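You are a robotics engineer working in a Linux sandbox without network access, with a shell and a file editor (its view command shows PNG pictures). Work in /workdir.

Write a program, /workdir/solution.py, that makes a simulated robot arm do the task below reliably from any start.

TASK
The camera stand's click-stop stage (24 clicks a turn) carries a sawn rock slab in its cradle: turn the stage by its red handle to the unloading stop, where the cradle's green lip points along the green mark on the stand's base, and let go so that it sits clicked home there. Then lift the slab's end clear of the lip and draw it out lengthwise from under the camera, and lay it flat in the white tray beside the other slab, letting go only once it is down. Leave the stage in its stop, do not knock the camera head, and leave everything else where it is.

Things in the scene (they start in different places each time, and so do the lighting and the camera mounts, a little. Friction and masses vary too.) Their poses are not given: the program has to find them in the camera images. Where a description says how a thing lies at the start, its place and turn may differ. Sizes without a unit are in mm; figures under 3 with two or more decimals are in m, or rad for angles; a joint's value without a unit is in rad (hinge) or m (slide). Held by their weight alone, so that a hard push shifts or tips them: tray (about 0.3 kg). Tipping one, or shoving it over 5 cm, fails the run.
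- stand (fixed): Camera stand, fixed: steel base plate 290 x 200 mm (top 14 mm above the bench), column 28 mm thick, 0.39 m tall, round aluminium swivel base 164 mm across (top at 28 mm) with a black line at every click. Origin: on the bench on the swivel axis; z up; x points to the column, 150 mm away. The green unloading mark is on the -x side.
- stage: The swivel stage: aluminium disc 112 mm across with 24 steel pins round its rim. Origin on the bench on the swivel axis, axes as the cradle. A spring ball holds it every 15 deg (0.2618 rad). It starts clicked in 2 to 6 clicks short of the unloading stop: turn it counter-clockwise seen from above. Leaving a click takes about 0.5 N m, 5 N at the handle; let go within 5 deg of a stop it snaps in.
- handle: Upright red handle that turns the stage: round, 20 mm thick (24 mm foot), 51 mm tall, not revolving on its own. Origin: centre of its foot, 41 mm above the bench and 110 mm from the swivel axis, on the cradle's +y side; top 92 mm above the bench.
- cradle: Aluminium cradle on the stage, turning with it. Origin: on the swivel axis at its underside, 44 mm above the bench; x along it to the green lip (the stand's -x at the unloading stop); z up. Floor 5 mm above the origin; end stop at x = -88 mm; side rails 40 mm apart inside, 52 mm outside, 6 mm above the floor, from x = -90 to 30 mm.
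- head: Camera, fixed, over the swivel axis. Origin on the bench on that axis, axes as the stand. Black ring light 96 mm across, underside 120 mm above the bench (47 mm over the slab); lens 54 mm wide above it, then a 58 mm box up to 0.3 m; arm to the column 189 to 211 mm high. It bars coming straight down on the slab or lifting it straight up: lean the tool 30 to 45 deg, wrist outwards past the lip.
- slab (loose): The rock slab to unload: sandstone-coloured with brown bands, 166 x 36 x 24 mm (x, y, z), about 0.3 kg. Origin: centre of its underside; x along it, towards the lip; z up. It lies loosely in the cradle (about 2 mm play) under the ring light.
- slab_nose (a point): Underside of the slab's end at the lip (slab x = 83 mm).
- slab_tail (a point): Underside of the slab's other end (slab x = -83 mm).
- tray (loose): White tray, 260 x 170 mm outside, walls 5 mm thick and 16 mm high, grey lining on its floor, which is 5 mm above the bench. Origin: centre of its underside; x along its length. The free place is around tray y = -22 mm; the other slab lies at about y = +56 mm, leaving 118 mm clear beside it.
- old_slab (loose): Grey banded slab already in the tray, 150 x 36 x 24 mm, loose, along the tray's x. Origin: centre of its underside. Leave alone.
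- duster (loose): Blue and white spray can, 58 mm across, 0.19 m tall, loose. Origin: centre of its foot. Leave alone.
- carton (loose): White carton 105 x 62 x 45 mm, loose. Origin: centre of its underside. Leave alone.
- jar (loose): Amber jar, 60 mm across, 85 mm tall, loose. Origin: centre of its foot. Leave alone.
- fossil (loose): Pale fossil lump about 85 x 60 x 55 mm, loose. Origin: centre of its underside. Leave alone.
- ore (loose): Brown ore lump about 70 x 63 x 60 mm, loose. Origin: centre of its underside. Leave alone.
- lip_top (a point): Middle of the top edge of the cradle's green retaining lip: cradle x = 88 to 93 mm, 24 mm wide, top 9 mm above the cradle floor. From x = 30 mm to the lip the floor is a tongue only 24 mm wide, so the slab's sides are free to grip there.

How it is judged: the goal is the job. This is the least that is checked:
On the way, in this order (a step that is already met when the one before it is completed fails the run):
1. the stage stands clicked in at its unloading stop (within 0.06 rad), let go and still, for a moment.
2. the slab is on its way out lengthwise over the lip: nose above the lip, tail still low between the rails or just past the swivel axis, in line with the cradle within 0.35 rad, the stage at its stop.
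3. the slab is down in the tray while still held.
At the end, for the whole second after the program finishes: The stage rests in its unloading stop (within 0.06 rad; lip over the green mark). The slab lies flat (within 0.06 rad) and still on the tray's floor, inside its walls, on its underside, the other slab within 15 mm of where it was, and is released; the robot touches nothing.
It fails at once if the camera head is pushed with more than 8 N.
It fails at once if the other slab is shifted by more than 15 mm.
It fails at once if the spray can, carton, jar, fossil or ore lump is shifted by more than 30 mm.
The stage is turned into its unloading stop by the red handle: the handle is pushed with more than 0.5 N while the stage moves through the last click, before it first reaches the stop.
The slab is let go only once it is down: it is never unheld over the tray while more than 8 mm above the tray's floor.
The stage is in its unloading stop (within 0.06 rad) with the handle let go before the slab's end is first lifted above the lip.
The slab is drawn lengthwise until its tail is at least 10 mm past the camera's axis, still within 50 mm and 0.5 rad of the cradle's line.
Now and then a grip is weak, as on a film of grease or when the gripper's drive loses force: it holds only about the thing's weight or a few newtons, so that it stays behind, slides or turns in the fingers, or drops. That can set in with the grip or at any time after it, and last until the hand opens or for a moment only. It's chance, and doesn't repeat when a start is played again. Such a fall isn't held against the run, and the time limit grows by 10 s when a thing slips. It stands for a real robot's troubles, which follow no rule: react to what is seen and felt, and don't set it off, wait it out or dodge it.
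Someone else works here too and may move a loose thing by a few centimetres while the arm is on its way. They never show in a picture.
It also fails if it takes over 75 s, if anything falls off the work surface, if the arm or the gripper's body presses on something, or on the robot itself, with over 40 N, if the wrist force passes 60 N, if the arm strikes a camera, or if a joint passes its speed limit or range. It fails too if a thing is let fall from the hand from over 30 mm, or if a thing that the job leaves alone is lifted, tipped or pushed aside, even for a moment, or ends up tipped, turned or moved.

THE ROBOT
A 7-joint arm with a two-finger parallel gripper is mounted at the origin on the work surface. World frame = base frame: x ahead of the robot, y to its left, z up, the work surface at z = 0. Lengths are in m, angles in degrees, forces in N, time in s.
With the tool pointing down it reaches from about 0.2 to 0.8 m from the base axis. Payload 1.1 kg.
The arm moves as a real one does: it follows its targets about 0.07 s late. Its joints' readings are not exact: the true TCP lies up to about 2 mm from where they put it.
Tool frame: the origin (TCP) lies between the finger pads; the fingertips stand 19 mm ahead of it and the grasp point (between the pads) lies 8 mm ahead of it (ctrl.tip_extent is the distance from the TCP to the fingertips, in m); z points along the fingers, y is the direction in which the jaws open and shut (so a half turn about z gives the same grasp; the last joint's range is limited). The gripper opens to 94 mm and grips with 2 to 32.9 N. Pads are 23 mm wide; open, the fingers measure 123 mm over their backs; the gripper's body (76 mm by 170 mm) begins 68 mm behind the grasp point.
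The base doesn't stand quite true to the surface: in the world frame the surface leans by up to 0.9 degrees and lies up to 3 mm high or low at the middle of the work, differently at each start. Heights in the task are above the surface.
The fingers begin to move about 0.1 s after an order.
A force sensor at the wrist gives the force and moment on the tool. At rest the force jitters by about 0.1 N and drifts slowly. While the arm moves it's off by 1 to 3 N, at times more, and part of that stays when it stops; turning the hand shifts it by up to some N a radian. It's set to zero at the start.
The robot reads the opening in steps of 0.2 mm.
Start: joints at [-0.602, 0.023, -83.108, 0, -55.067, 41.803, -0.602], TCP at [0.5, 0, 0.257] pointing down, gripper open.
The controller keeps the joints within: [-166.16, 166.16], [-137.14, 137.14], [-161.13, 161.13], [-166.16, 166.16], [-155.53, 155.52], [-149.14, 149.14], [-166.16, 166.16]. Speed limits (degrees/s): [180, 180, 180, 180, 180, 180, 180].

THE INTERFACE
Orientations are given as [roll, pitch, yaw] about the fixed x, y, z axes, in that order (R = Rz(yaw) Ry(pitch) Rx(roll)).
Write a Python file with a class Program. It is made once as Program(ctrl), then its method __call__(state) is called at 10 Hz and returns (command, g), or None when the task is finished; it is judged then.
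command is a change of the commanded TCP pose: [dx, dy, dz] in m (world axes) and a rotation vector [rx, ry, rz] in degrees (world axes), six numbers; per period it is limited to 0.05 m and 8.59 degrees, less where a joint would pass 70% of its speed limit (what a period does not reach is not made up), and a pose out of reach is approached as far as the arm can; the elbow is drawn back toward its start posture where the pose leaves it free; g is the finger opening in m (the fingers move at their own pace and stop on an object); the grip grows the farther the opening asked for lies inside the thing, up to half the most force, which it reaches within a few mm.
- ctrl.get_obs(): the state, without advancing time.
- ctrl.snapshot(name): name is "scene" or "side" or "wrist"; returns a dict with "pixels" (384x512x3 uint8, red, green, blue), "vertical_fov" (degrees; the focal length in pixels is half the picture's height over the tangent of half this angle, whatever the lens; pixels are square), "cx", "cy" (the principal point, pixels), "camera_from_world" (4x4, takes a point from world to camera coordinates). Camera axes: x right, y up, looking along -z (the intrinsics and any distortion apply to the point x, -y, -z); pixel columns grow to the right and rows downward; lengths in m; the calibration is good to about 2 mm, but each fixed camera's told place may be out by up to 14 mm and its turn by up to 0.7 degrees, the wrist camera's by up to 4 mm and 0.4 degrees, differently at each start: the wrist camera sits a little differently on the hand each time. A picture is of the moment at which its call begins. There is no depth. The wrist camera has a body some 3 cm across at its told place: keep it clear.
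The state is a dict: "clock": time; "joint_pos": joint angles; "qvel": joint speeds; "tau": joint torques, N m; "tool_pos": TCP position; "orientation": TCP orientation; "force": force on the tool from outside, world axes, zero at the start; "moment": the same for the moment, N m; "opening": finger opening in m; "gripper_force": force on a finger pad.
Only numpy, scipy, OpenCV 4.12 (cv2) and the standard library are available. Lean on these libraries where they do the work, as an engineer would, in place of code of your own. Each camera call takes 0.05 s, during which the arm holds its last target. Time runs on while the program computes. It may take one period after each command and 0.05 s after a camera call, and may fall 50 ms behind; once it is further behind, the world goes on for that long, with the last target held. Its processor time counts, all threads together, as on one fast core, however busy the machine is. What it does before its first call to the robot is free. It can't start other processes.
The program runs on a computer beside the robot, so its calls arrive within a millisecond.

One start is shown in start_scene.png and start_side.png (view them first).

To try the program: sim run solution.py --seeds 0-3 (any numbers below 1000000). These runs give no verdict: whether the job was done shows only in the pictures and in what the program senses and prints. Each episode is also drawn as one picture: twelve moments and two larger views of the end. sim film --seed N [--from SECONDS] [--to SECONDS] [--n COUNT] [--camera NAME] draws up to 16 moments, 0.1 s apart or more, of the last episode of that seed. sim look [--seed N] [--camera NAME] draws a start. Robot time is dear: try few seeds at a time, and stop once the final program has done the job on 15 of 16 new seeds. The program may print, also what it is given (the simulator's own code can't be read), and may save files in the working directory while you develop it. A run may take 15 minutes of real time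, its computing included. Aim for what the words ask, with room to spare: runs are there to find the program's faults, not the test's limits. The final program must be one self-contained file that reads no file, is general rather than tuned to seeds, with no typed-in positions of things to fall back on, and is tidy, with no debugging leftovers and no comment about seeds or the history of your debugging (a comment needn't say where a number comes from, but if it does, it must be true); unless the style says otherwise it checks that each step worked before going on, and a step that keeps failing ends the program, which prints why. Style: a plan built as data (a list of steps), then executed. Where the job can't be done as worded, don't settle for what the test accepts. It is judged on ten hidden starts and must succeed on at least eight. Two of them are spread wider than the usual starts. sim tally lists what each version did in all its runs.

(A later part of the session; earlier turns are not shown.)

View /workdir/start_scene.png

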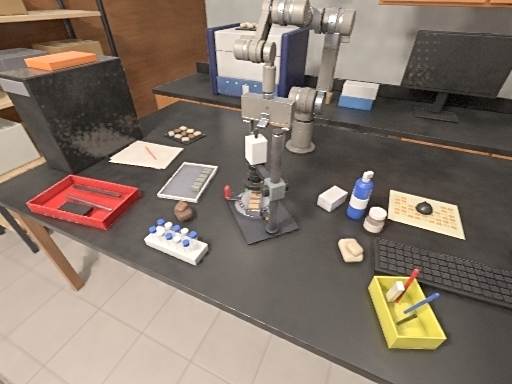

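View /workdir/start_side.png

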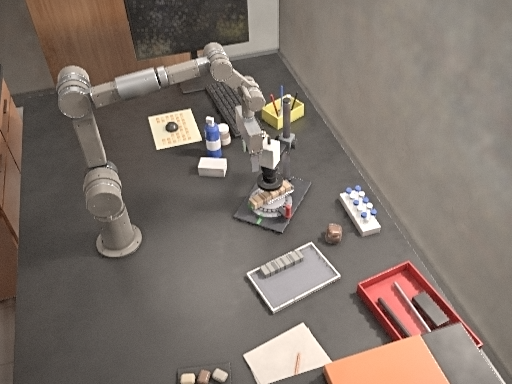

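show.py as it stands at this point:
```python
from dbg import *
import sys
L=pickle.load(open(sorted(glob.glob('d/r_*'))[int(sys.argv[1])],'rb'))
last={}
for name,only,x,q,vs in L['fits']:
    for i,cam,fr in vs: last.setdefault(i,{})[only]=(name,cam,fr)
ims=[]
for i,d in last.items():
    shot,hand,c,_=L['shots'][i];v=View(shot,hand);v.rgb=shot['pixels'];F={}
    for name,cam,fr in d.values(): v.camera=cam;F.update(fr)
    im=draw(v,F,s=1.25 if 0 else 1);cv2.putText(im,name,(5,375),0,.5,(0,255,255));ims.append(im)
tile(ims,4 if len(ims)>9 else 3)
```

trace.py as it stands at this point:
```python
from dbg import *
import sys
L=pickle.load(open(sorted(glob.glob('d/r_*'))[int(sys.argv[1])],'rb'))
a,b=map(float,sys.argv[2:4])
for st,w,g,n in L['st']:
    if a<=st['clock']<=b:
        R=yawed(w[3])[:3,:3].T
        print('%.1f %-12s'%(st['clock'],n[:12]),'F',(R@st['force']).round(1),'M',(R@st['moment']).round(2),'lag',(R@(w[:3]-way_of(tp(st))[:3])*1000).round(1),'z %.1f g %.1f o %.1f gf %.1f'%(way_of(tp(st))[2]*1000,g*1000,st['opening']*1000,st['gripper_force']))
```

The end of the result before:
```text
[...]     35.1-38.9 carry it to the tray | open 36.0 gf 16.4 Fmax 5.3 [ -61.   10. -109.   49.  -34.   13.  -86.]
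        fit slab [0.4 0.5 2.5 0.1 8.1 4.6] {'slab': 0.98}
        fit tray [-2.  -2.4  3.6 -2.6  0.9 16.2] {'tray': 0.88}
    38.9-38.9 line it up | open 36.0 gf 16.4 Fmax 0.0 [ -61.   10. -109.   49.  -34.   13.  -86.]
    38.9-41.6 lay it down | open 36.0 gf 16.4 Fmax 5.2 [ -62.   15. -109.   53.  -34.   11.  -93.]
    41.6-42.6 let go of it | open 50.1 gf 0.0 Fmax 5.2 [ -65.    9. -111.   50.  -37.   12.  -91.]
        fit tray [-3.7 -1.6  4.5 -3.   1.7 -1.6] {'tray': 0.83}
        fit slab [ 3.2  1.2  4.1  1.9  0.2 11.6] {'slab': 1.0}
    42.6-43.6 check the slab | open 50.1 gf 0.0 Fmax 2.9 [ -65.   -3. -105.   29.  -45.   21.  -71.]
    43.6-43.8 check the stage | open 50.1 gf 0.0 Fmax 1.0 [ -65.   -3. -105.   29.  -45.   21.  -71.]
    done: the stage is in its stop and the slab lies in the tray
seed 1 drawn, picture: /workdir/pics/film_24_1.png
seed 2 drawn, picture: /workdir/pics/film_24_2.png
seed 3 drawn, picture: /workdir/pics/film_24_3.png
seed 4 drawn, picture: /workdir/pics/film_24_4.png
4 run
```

```bash
cd /workdir; ls -la d/r_*; python3 - <<'E'
import pickle,glob
for i,f in enumerate(sorted(glob.glob('d/r_*'))): print(i,pickle.load(open(f,'rb'))['st'][-1][0]['clock'])
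E
python3 show.py 3
```

View /workdir/m1.png

```text
-rw-r--r-- 1 agent agent 5580798 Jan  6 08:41 d/r_1799224893_53368.pkl
-rw-r--r-- 1 agent agent 5584952 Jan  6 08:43 d/r_1799224988_51430.pkl
-rw-r--r-- 1 agent agent 5584336 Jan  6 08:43 d/r_1799224989_56082.pkl
-rw-r--r-- 1 agent agent 6201543 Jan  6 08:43 d/r_1799224991_53283.pkl
-rw-r--r-- 1 agent agent 8030165 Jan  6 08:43 d/r_1799225001_54045.pkl
0 43.1667
1 43.775
2 43.6833
3 47.9333
4 57.8167
```

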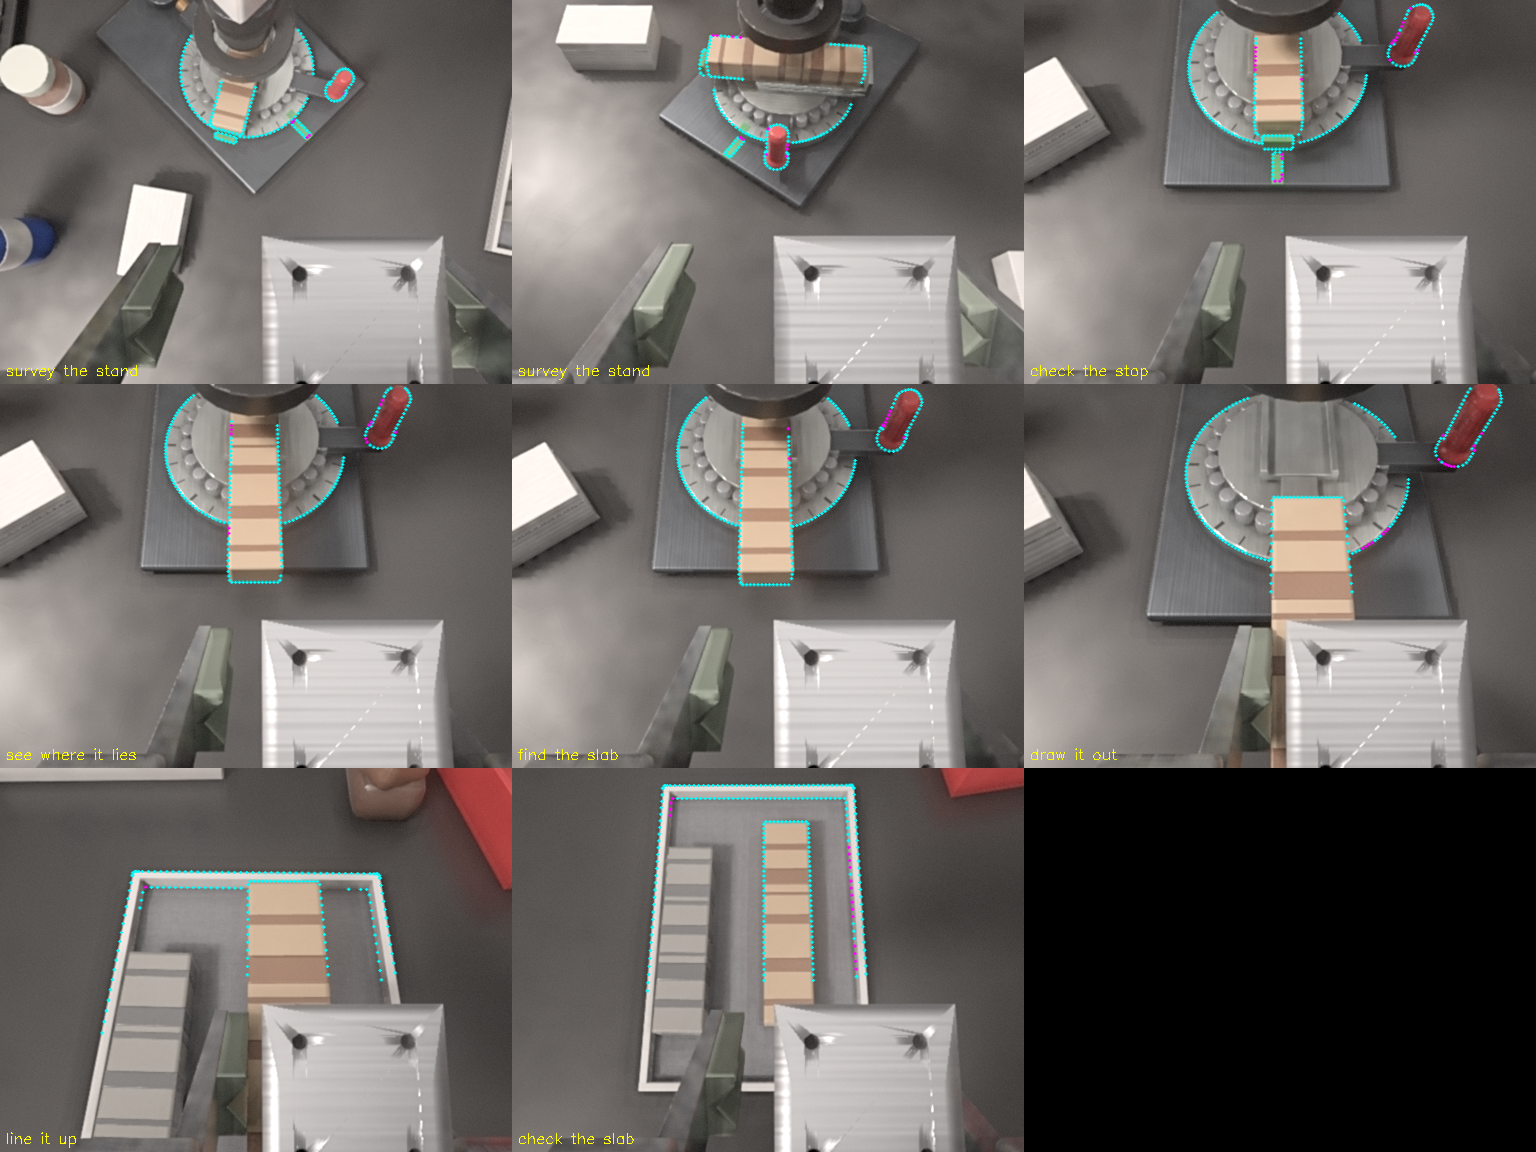

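```bash
cd /workdir; python3 show.py 4; python3 trace.py 3 28.5 30.7; python3 trace.py 1 5.4 17 | awk 'NR%2'
```

View /workdir/m1.png

```text
28.5 grip the sla F [ 1.3 -1.   0.9] M [0.   0.33 0.  ] lag [ 5.2 -1.2 -7.8] z 87.5 g 60.0 o 60.0 gf 0.0
28.6 grip the sla F [ 0.1 -0.4  0.1] M [-0.    0.34  0.02] lag [ 3.4 -1.8 -4.7] z 81.4 g 60.0 o 60.0 gf 0.0
28.7 grip the sla F [ 0.2  0.2 -0.4] M [0.   0.33 0.01] lag [ 1.7 -2.3 -1.8] z 77.0 g 60.0 o 60.0 gf 0.0
28.8 grip the sla F [0.9 0.1 0.3] M [-0.    0.35  0.  ] lag [-0.  -2.6  0.8] z 74.4 g 60.0 o 60.0 gf 0.0
28.9 grip the sla F [ 0.8  0.2 -0.1] M [0.   0.34 0.01] lag [-0.7 -2.6  1.7] z 73.5 g 60.0 o 60.0 gf 0.0
29.0 grip the sla F [0.8 0.1 0.1] M [-0.01  0.34 -0.  ] lag [-0.2 -0.6  0.4] z 73.5 g 60.0 o 60.0 gf 0.0
29.1 grip the sla F [ 0.8  0.2 -0.2] M [-0.01  0.33 -0.  ] lag [-0.3 -1.2  0.8] z 73.5 g 60.0 o 60.0 gf 0.0
29.2 grip the sla F [ 0.7  0.6 -0.3] M [0.02 0.34 0.02] lag [-0.5 -1.7  1.2] z 73.6 g 60.0 o 60.0 gf 0.0
29.3 grip the sla F [ 0.4  0.5 -0.1] M [ 0.01  0.33 -0.01] lag [-1.4 -1.2  0.1] z 75.1 g 60.0 o 60.0 gf 0.0
29.4 grip the sla F [0.8 0.6 0. ] M [0.01 0.33 0.  ] lag [-2.1 -0.  -1.3] z 76.5 g 60.0 o 60.0 gf 0.0
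29.5 grip the sla F [0.6 0.3 0.2] M [-0.01  0.33 -0.  ] lag [-2.4  0.2 -2.1] z 77.3 g 60.0 o 60.0 gf 0.0
29.6 grip the sla F [ 0.7 -0.   0.4] M [-0.    0.35  0.  ] lag [-0.6  0.  -0.5] z 77.4 g 60.0 o 60.0 gf 0.0
29.7 grip the sla F [1.  0.  0.1] M [-0.    0.32  0.01] lag [-0.7  0.1 -0.8] z 77.1 g 60.0 o 60.0 gf 0.0
29.8 grip the sla F [ 0.2  0.3 -0.3] M [-0.01  0.36 -0.  ] lag [-0.1  1.1 -0.6] z 76.4 g 60.0 o 60.0 gf 0.0
29.9 grip the sla F [ 0.5 -0.  -0.1] M [-0.01  0.33  0.01] lag [ 0.2  2.  -1.1] z 76.3 g 60.0 o 60.0 gf 0.0
30.0 grip the sla F [ 0.8 -0.  -0. ] M [ 0.    0.34 -0.01] lag [ 0.9  2.6 -1.1] z 76.3 g 60.0 o 60.0 gf 0.0
30.1 grip the sla F [0.3 0.4 0.3] M [0.   0.35 0.  ] lag [ 1.2  3.  -1.1] z 76.3 g 60.0 o 60.0 gf 0.0
30.2 grip the sla F [0.3 0.3 0.2] M [ 0.    0.34 -0.01] lag [ 0.3  0.8 -0.3] z 76.3 g 60.0 o 60.0 gf 0.0
30.3 grip the sla F [0.4 0.3 0.3] M [0.01 0.33 0.  ] lag [ 0.7  1.5 -0.5] z 76.3 g 60.0 o 60.0 gf 0.0
30.4 grip the sla F [1.2 0.1 0.2] M [-0.02  0.33 -0.01] lag [ 1.2  1.6 -0.1] z 75.6 g 60.0 o 60.0 gf 0.0
30.5 grip the sla F [ 1.  -0.2  0.1] M [-0.01  0.33  0.  ] lag [2.1 1.2 1.1] z 74.1 g 60.0 o 60.0 gf 0.0
30.6 put the slab F [ 1.  -0.1  0.2] M [-0.01  0.33 -0.01] lag [2.5 0.5 2.2] z 72.9 g 60.0 o 60.0 gf 0.0
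30.7 put the slab F [0.8 0.3 0. ] M [ 0.    0.33 -0.  ] lag [1.1 0.  5.2] z 72.3 g 60.0 o 60.0 gf 0.0
5.4 grip the han F [ 0.2 -1.1 -0.5] M [-0.04  0.38 -0.03] lag [ 2.6  1.8 -1.1] z 220.3 g 55.0 o 94.0 gf 0.0
5.8 grip the han F [-0.3 -1.5  0.2] M [-0.12  0.39 -0.05] lag [3.4 8.5 2.2] z 212.9 g 55.0 o 81.4 gf 0.0
6.0 grip the han F [-0.5 -2.1 -0.7] M [-0.15  0.33 -0.05] lag [ 1.6 13.6  0.4] z 208.2 g 55.0 o 55.8 gf 0.0
6.2 grip the han F [ 0.3 -0.  -0.3] M [-0.09  0.29 -0.02] lag [-1.6 13.4 -3.1] z 205.2 g 55.0 o 55.0 gf 0.0
6.4 grip the han F [ 1.  -1.4 -0.8] M [-0.08  0.3  -0.01] lag [-1.3 15.9 -3. ] z 198.6 g 55.0 o 55.0 gf 0.0
6.6 grip the han F [-0.1  0.8 -0.9] M [-0.07  0.28 -0.  ] lag [-4.6 15.4 -2.9] z 191.9 g 55.0 o 55.0 gf 0.0
6.8 grip the han F [-0.2  0.2 -2.2] M [-0.06  0.25  0.02] lag [-8.3 14.4 -3. ] z 185.5 g 55.0 o 55.0 gf 0.0
7.0 grip the han F [2.1 1.3 0. ] M [-0.06  0.23  0.  ] lag [-15.2  11.7  -4.4] z 180.4 g 55.0 o 55.0 gf 0.0
7.2 grip the han F [ 0.3  0.1 -0.4] M [-0.05  0.22  0.02] lag [-15.7   8.1  -3.3] z 172.7 g 55.0 o 55.0 gf 0.0
7.4 grip the han F [ 0.  -0.3 -0.1] M [-0.04  0.18  0.02] lag [-16.8   3.4  -2.9] z 165.9 g 55.0 o 55.0 gf 0.0
7.6 grip the han F [-0.6 -0.3  0. ] M [-0.03  0.18  0.01] lag [-16.9  -1.2  -2.7] z 159.2 g 55.0 o 55.0 gf 0.0
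7.8 grip the han F [0.1 1.  0.5] M [-0.02  0.15  0.02] lag [-19.1  -5.5  -3.4] z 153.3 g 55.0 o 55.0 gf 0.0
8.0 grip the han F [-2.4 -0.3 -0.6] M [-0.02  0.13  0.02] lag [-14.   -9.9  -3.2] z 146.6 g 55.0 o 55.0 gf 0.0
8.2 grip the han F [ 0.3  0.9 -0.6] M [-0.04  0.11  0.01] lag [ -9.2 -12.2  -3.4] z 140.3 g 55.0 o 55.0 gf 0.0
8.4 grip the han F [-0.2 -1.4 -0.4] M [-0.01  0.1   0.02] lag [ -9.1 -14.1  -4.2] z 135.1 g 55.0 o 55.0 gf 0.0
8.6 grip the han F [ 0.7  0.1 -0.3] M [-0.01  0.03  0.01] lag [-34.7 -10.2  -1.2] z 129.2 g 55.0 o 55.0 gf 0.0
8.8 grip the han F [-2.7 -0.7  0.9] M [-0.02  0.05  0.  ] lag [-36.5  -8.1   1.9] z 125.8 g 55.0 o 55.0 gf 0.0
9.0 grip the han F [-2.8  0.  -0.7] M [0.   0.1  0.01] lag [-12.1  -7.9   2.7] z 125.0 g 55.0 o 55.0 gf 0.0
9.2 grip the han F [-1.4 -0.9  0.6] M [-0.02  0.06  0.01] lag [-3.7 -5.2  1. ] z 126.8 g 55.0 o 55.0 gf 0.0
9.4 grip the han F [-1.  -0.   0.3] M [0.01 0.03 0.01] lag [ 0.7 -0.2 -0.9] z 128.5 g 55.0 o 55.0 gf 0.0
9.6 grip the han F [-1.5  0.2  0.5] M [0.01 0.06 0.02] lag [ 3.1  1.1 -1. ] z 128.7 g 55.0 o 55.0 gf 0.0
9.8 grip the han F [-1.4  0.1  0.1] M [-0.    0.06  0.02] lag [ 2.6  1.9 -0.8] z 128.6 g 55.0 o 55.0 gf 0.0
10.0 grip the han F [-1.3  0.7  0.2] M [0.01 0.05 0.01] lag [ 1.2  0.4 -0.3] z 128.4 g 55.0 o 55.0 gf 0.0
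10.2 grip the han F [-1.5 -0.6  0.1] M [-0.01  0.07  0.01] lag [ 1.1 -0.1  0.2] z 127.6 g 55.0 o 55.0 gf 0.0
10.4 grip the han F [-1.3 -0.3  0.1] M [-0.    0.05  0.  ] lag [-0.9 -0.5  0.4] z 127.4 g 55.0 o 55.0 gf 0.0
10.6 grip the han F [-1.4 -0.2 -0.1] M [-0.    0.06  0.01] lag [-0.9 -0.5 -5.9] z 127.2 g 55.0 o 55.0 gf 0.0
10.8 grip the han F [-0.8 -0.2 -0.2] M [-0.01  0.05 -0.  ] lag [ -1.8  -0.  -15.9] z 122.0 g 55.0 o 55.0 gf 0.0
11.0 grip the han F [-2.6 -0.5  0.1] M [0.   0.06 0.  ] lag [ -1.1  -0.4 -16. ] z 104.8 g 55.0 o 55.0 gf 0.0
11.2 grip the han F [-0.7  0.2 -0.4] M [-0.    0.06  0.02] lag [-1.5 -0.1 -8.1] z 86.0 g 55.0 o 55.0 gf 0.0
11.4 grip the han F [-1.1 -1.4  0.1] M [-0.02  0.05 -0.01] lag [-1.6 -0.6 -0.9] z 76.6 g 55.0 o 55.0 gf 0.0
11.6 grip the han F [-1.5 -0.5  0.2] M [-0.    0.06  0.01] lag [-1.5 -0.8  0.3] z 75.4 g 28.0 o 55.0 gf 0.0
11.8 grip the han F [-1.5 -0.4  0.1] M [0.01 0.06 0.01] lag [-1.5 -0.8  0.4] z 75.4 g 28.0 o 42.4 gf 0.0
12.0 grip the han F [-1.7 -0.5  0.2] M [-0.01  0.06  0.01] lag [-1.4 -0.9  0.3] z 75.4 g 23.5 o 28.3 gf 0.0
12.2 grip the han F [-1.6 -0.4  0.1] M [-0.01  0.05  0.01] lag [-1.4 -0.9  0.3] z 75.4 g 20.5 o 23.8 gf 0.0
12.4 grip the han F [-2.  -3.5  1. ] M [-0.56  0.15  0.01] lag [-1.4 -1.1  0.4] z 75.4 g 18.0 o 20.8 gf 1.5
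12.6 grip the han F [-1.8 -4.4  1.1] M [-0.73  0.07  0.05] lag [-1.4 -2.7  0.4] z 75.4 g 18.0 o 18.6 gf 16.4
12.8 turn the sta F [-1.4 -5.2  7.8] M [-0.9   0.04  0.07] lag [-1.5 -2.   0.4] z 75.3 g 18.0 o 18.6 gf 16.4
13.0 turn the sta F [-1.5 -4.   8.5] M [-0.73  0.06 -0.11] lag [-1.5  4.1  0.4] z 75.3 g 18.0 o 18.6 gf 16.4
13.2 turn the sta F [-4.  -6.2 10.3] M [-1.17  0.45 -0.22] lag [-0.8 11.2  0.5] z 75.2 g 18.0 o 18.6 gf 16.3
13.4 turn the sta F [-1.7 -3.2  9.7] M [-0.43  0.08 -0.12] lag [-0.8 11.   0.5] z 75.2 g 18.0 o 18.6 gf 16.3
13.6 turn the sta F [-0.4 -0.1  7.9] M [-0.02 -0.1  -0.03] lag [-0.9 10.   0.6] z 75.1 g 18.0 o 18.6 gf 16.4
13.8 turn the sta F [-4.4 -7.1 11.3] M [-1.25  0.77 -0.23] lag [-0.7 12.3  0.6] z 75.0 g 18.0 o 18.6 gf 16.3
14.0 turn the sta F [-1.3 -2.7 10.6] M [-0.54 -0.01 -0.13] lag [-0.7 11.7  0.7] z 75.0 g 18.0 o 18.6 gf 16.4
14.2 turn the sta F [0.7 0.8 8.2] M [-0.12 -0.24 -0.04] lag [-0.9 10.7  0.7] z 74.9 g 18.0 o 18.6 gf 16.4
14.4 turn the sta F [-4.1 -7.4 13. ] M [-1.41  0.68 -0.21] lag [-0.7 13.1  0.9] z 74.8 g 18.0 o 18.6 gf 16.3
14.6 turn the sta F [ 0.9 -3.4 11.1] M [-0.76 -0.18 -0.1 ] lag [-0.6 12.8  0.9] z 74.7 g 18.0 o 18.6 gf 16.3
14.8 turn the sta F [ 2.8 -0.4  7.2] M [-0.33 -0.46  0.07] lag [-0.9 11.5  0.9] z 74.6 g 18.0 o 18.6 gf 16.4
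15.0 turn the sta F [-0.3 -8.  12.7] M [-1.55 -0.08 -0.16] lag [-0.7 13.5  1.1] z 74.5 g 18.0 o 18.6 gf 16.3
15.2 turn the sta F [ 3.7 -4.9  8.3] M [-0.97 -0.71 -0.04] lag [-0.6 13.8  1.2] z 74.4 g 18.0 o 18.6 gf 16.3
15.4 turn the sta F [ 0.5 -0.2  7.2] M [-0.49 -0.16  0.15] lag [-1.  12.1  1.2] z 74.3 g 18.0 o 18.6 gf 16.4
15.6 turn the sta F [-8.7 -4.5 10.9] M [-1.01  1.53 -0.07] lag [-1.  13.9  1.3] z 74.1 g 18.0 o 18.6 gf 16.3
15.8 turn the sta F [-10.5  -2.6   9.6] M [-0.49  1.83 -0.13] lag [-1.  15.5  1.5] z 74.0 g 18.0 o 18.6 gf 16.3
16.0 turn the sta F [-8.6 -0.   6.6] M [-0.05  1.54  0.01] lag [-1.3 14.3  1.5] z 73.9 g 18.0 o 18.6 gf 16.4
16.2 turn the sta F [-5.6 -3.8  8.5] M [-0.79  0.84 -0.01] lag [-1.4 14.4  1.6] z 73.8 g 18.0 o 18.6 gf 16.4
16.4 turn the sta F [-5.7 -3.2  7.7] M [-0.67  0.9  -0.18] lag [-1.2 15.6  1.7] z 73.7 g 18.0 o 18.6 gf 16.4
16.6 turn the sta F [-2.6 -1.1  6. ] M [-0.38  0.74  0.  ] lag [-1.9 10.2  1.8] z 73.6 g 18.0 o 18.6 gf 16.4
16.8 turn the sta F [-3.8  0.9  6. ] M [-0.11  0.69  0.08] lag [-2.3  6.6  1.7] z 73.7 g 18.0 o 18.6 gf 16.4
17.0 let go of th F [-0.4 -1.2  3.5] M [-0.44  0.05  0.15] lag [-2.3  5.9  1.7] z 73.7 g 45.0 o 18.6 gf 16.5
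```

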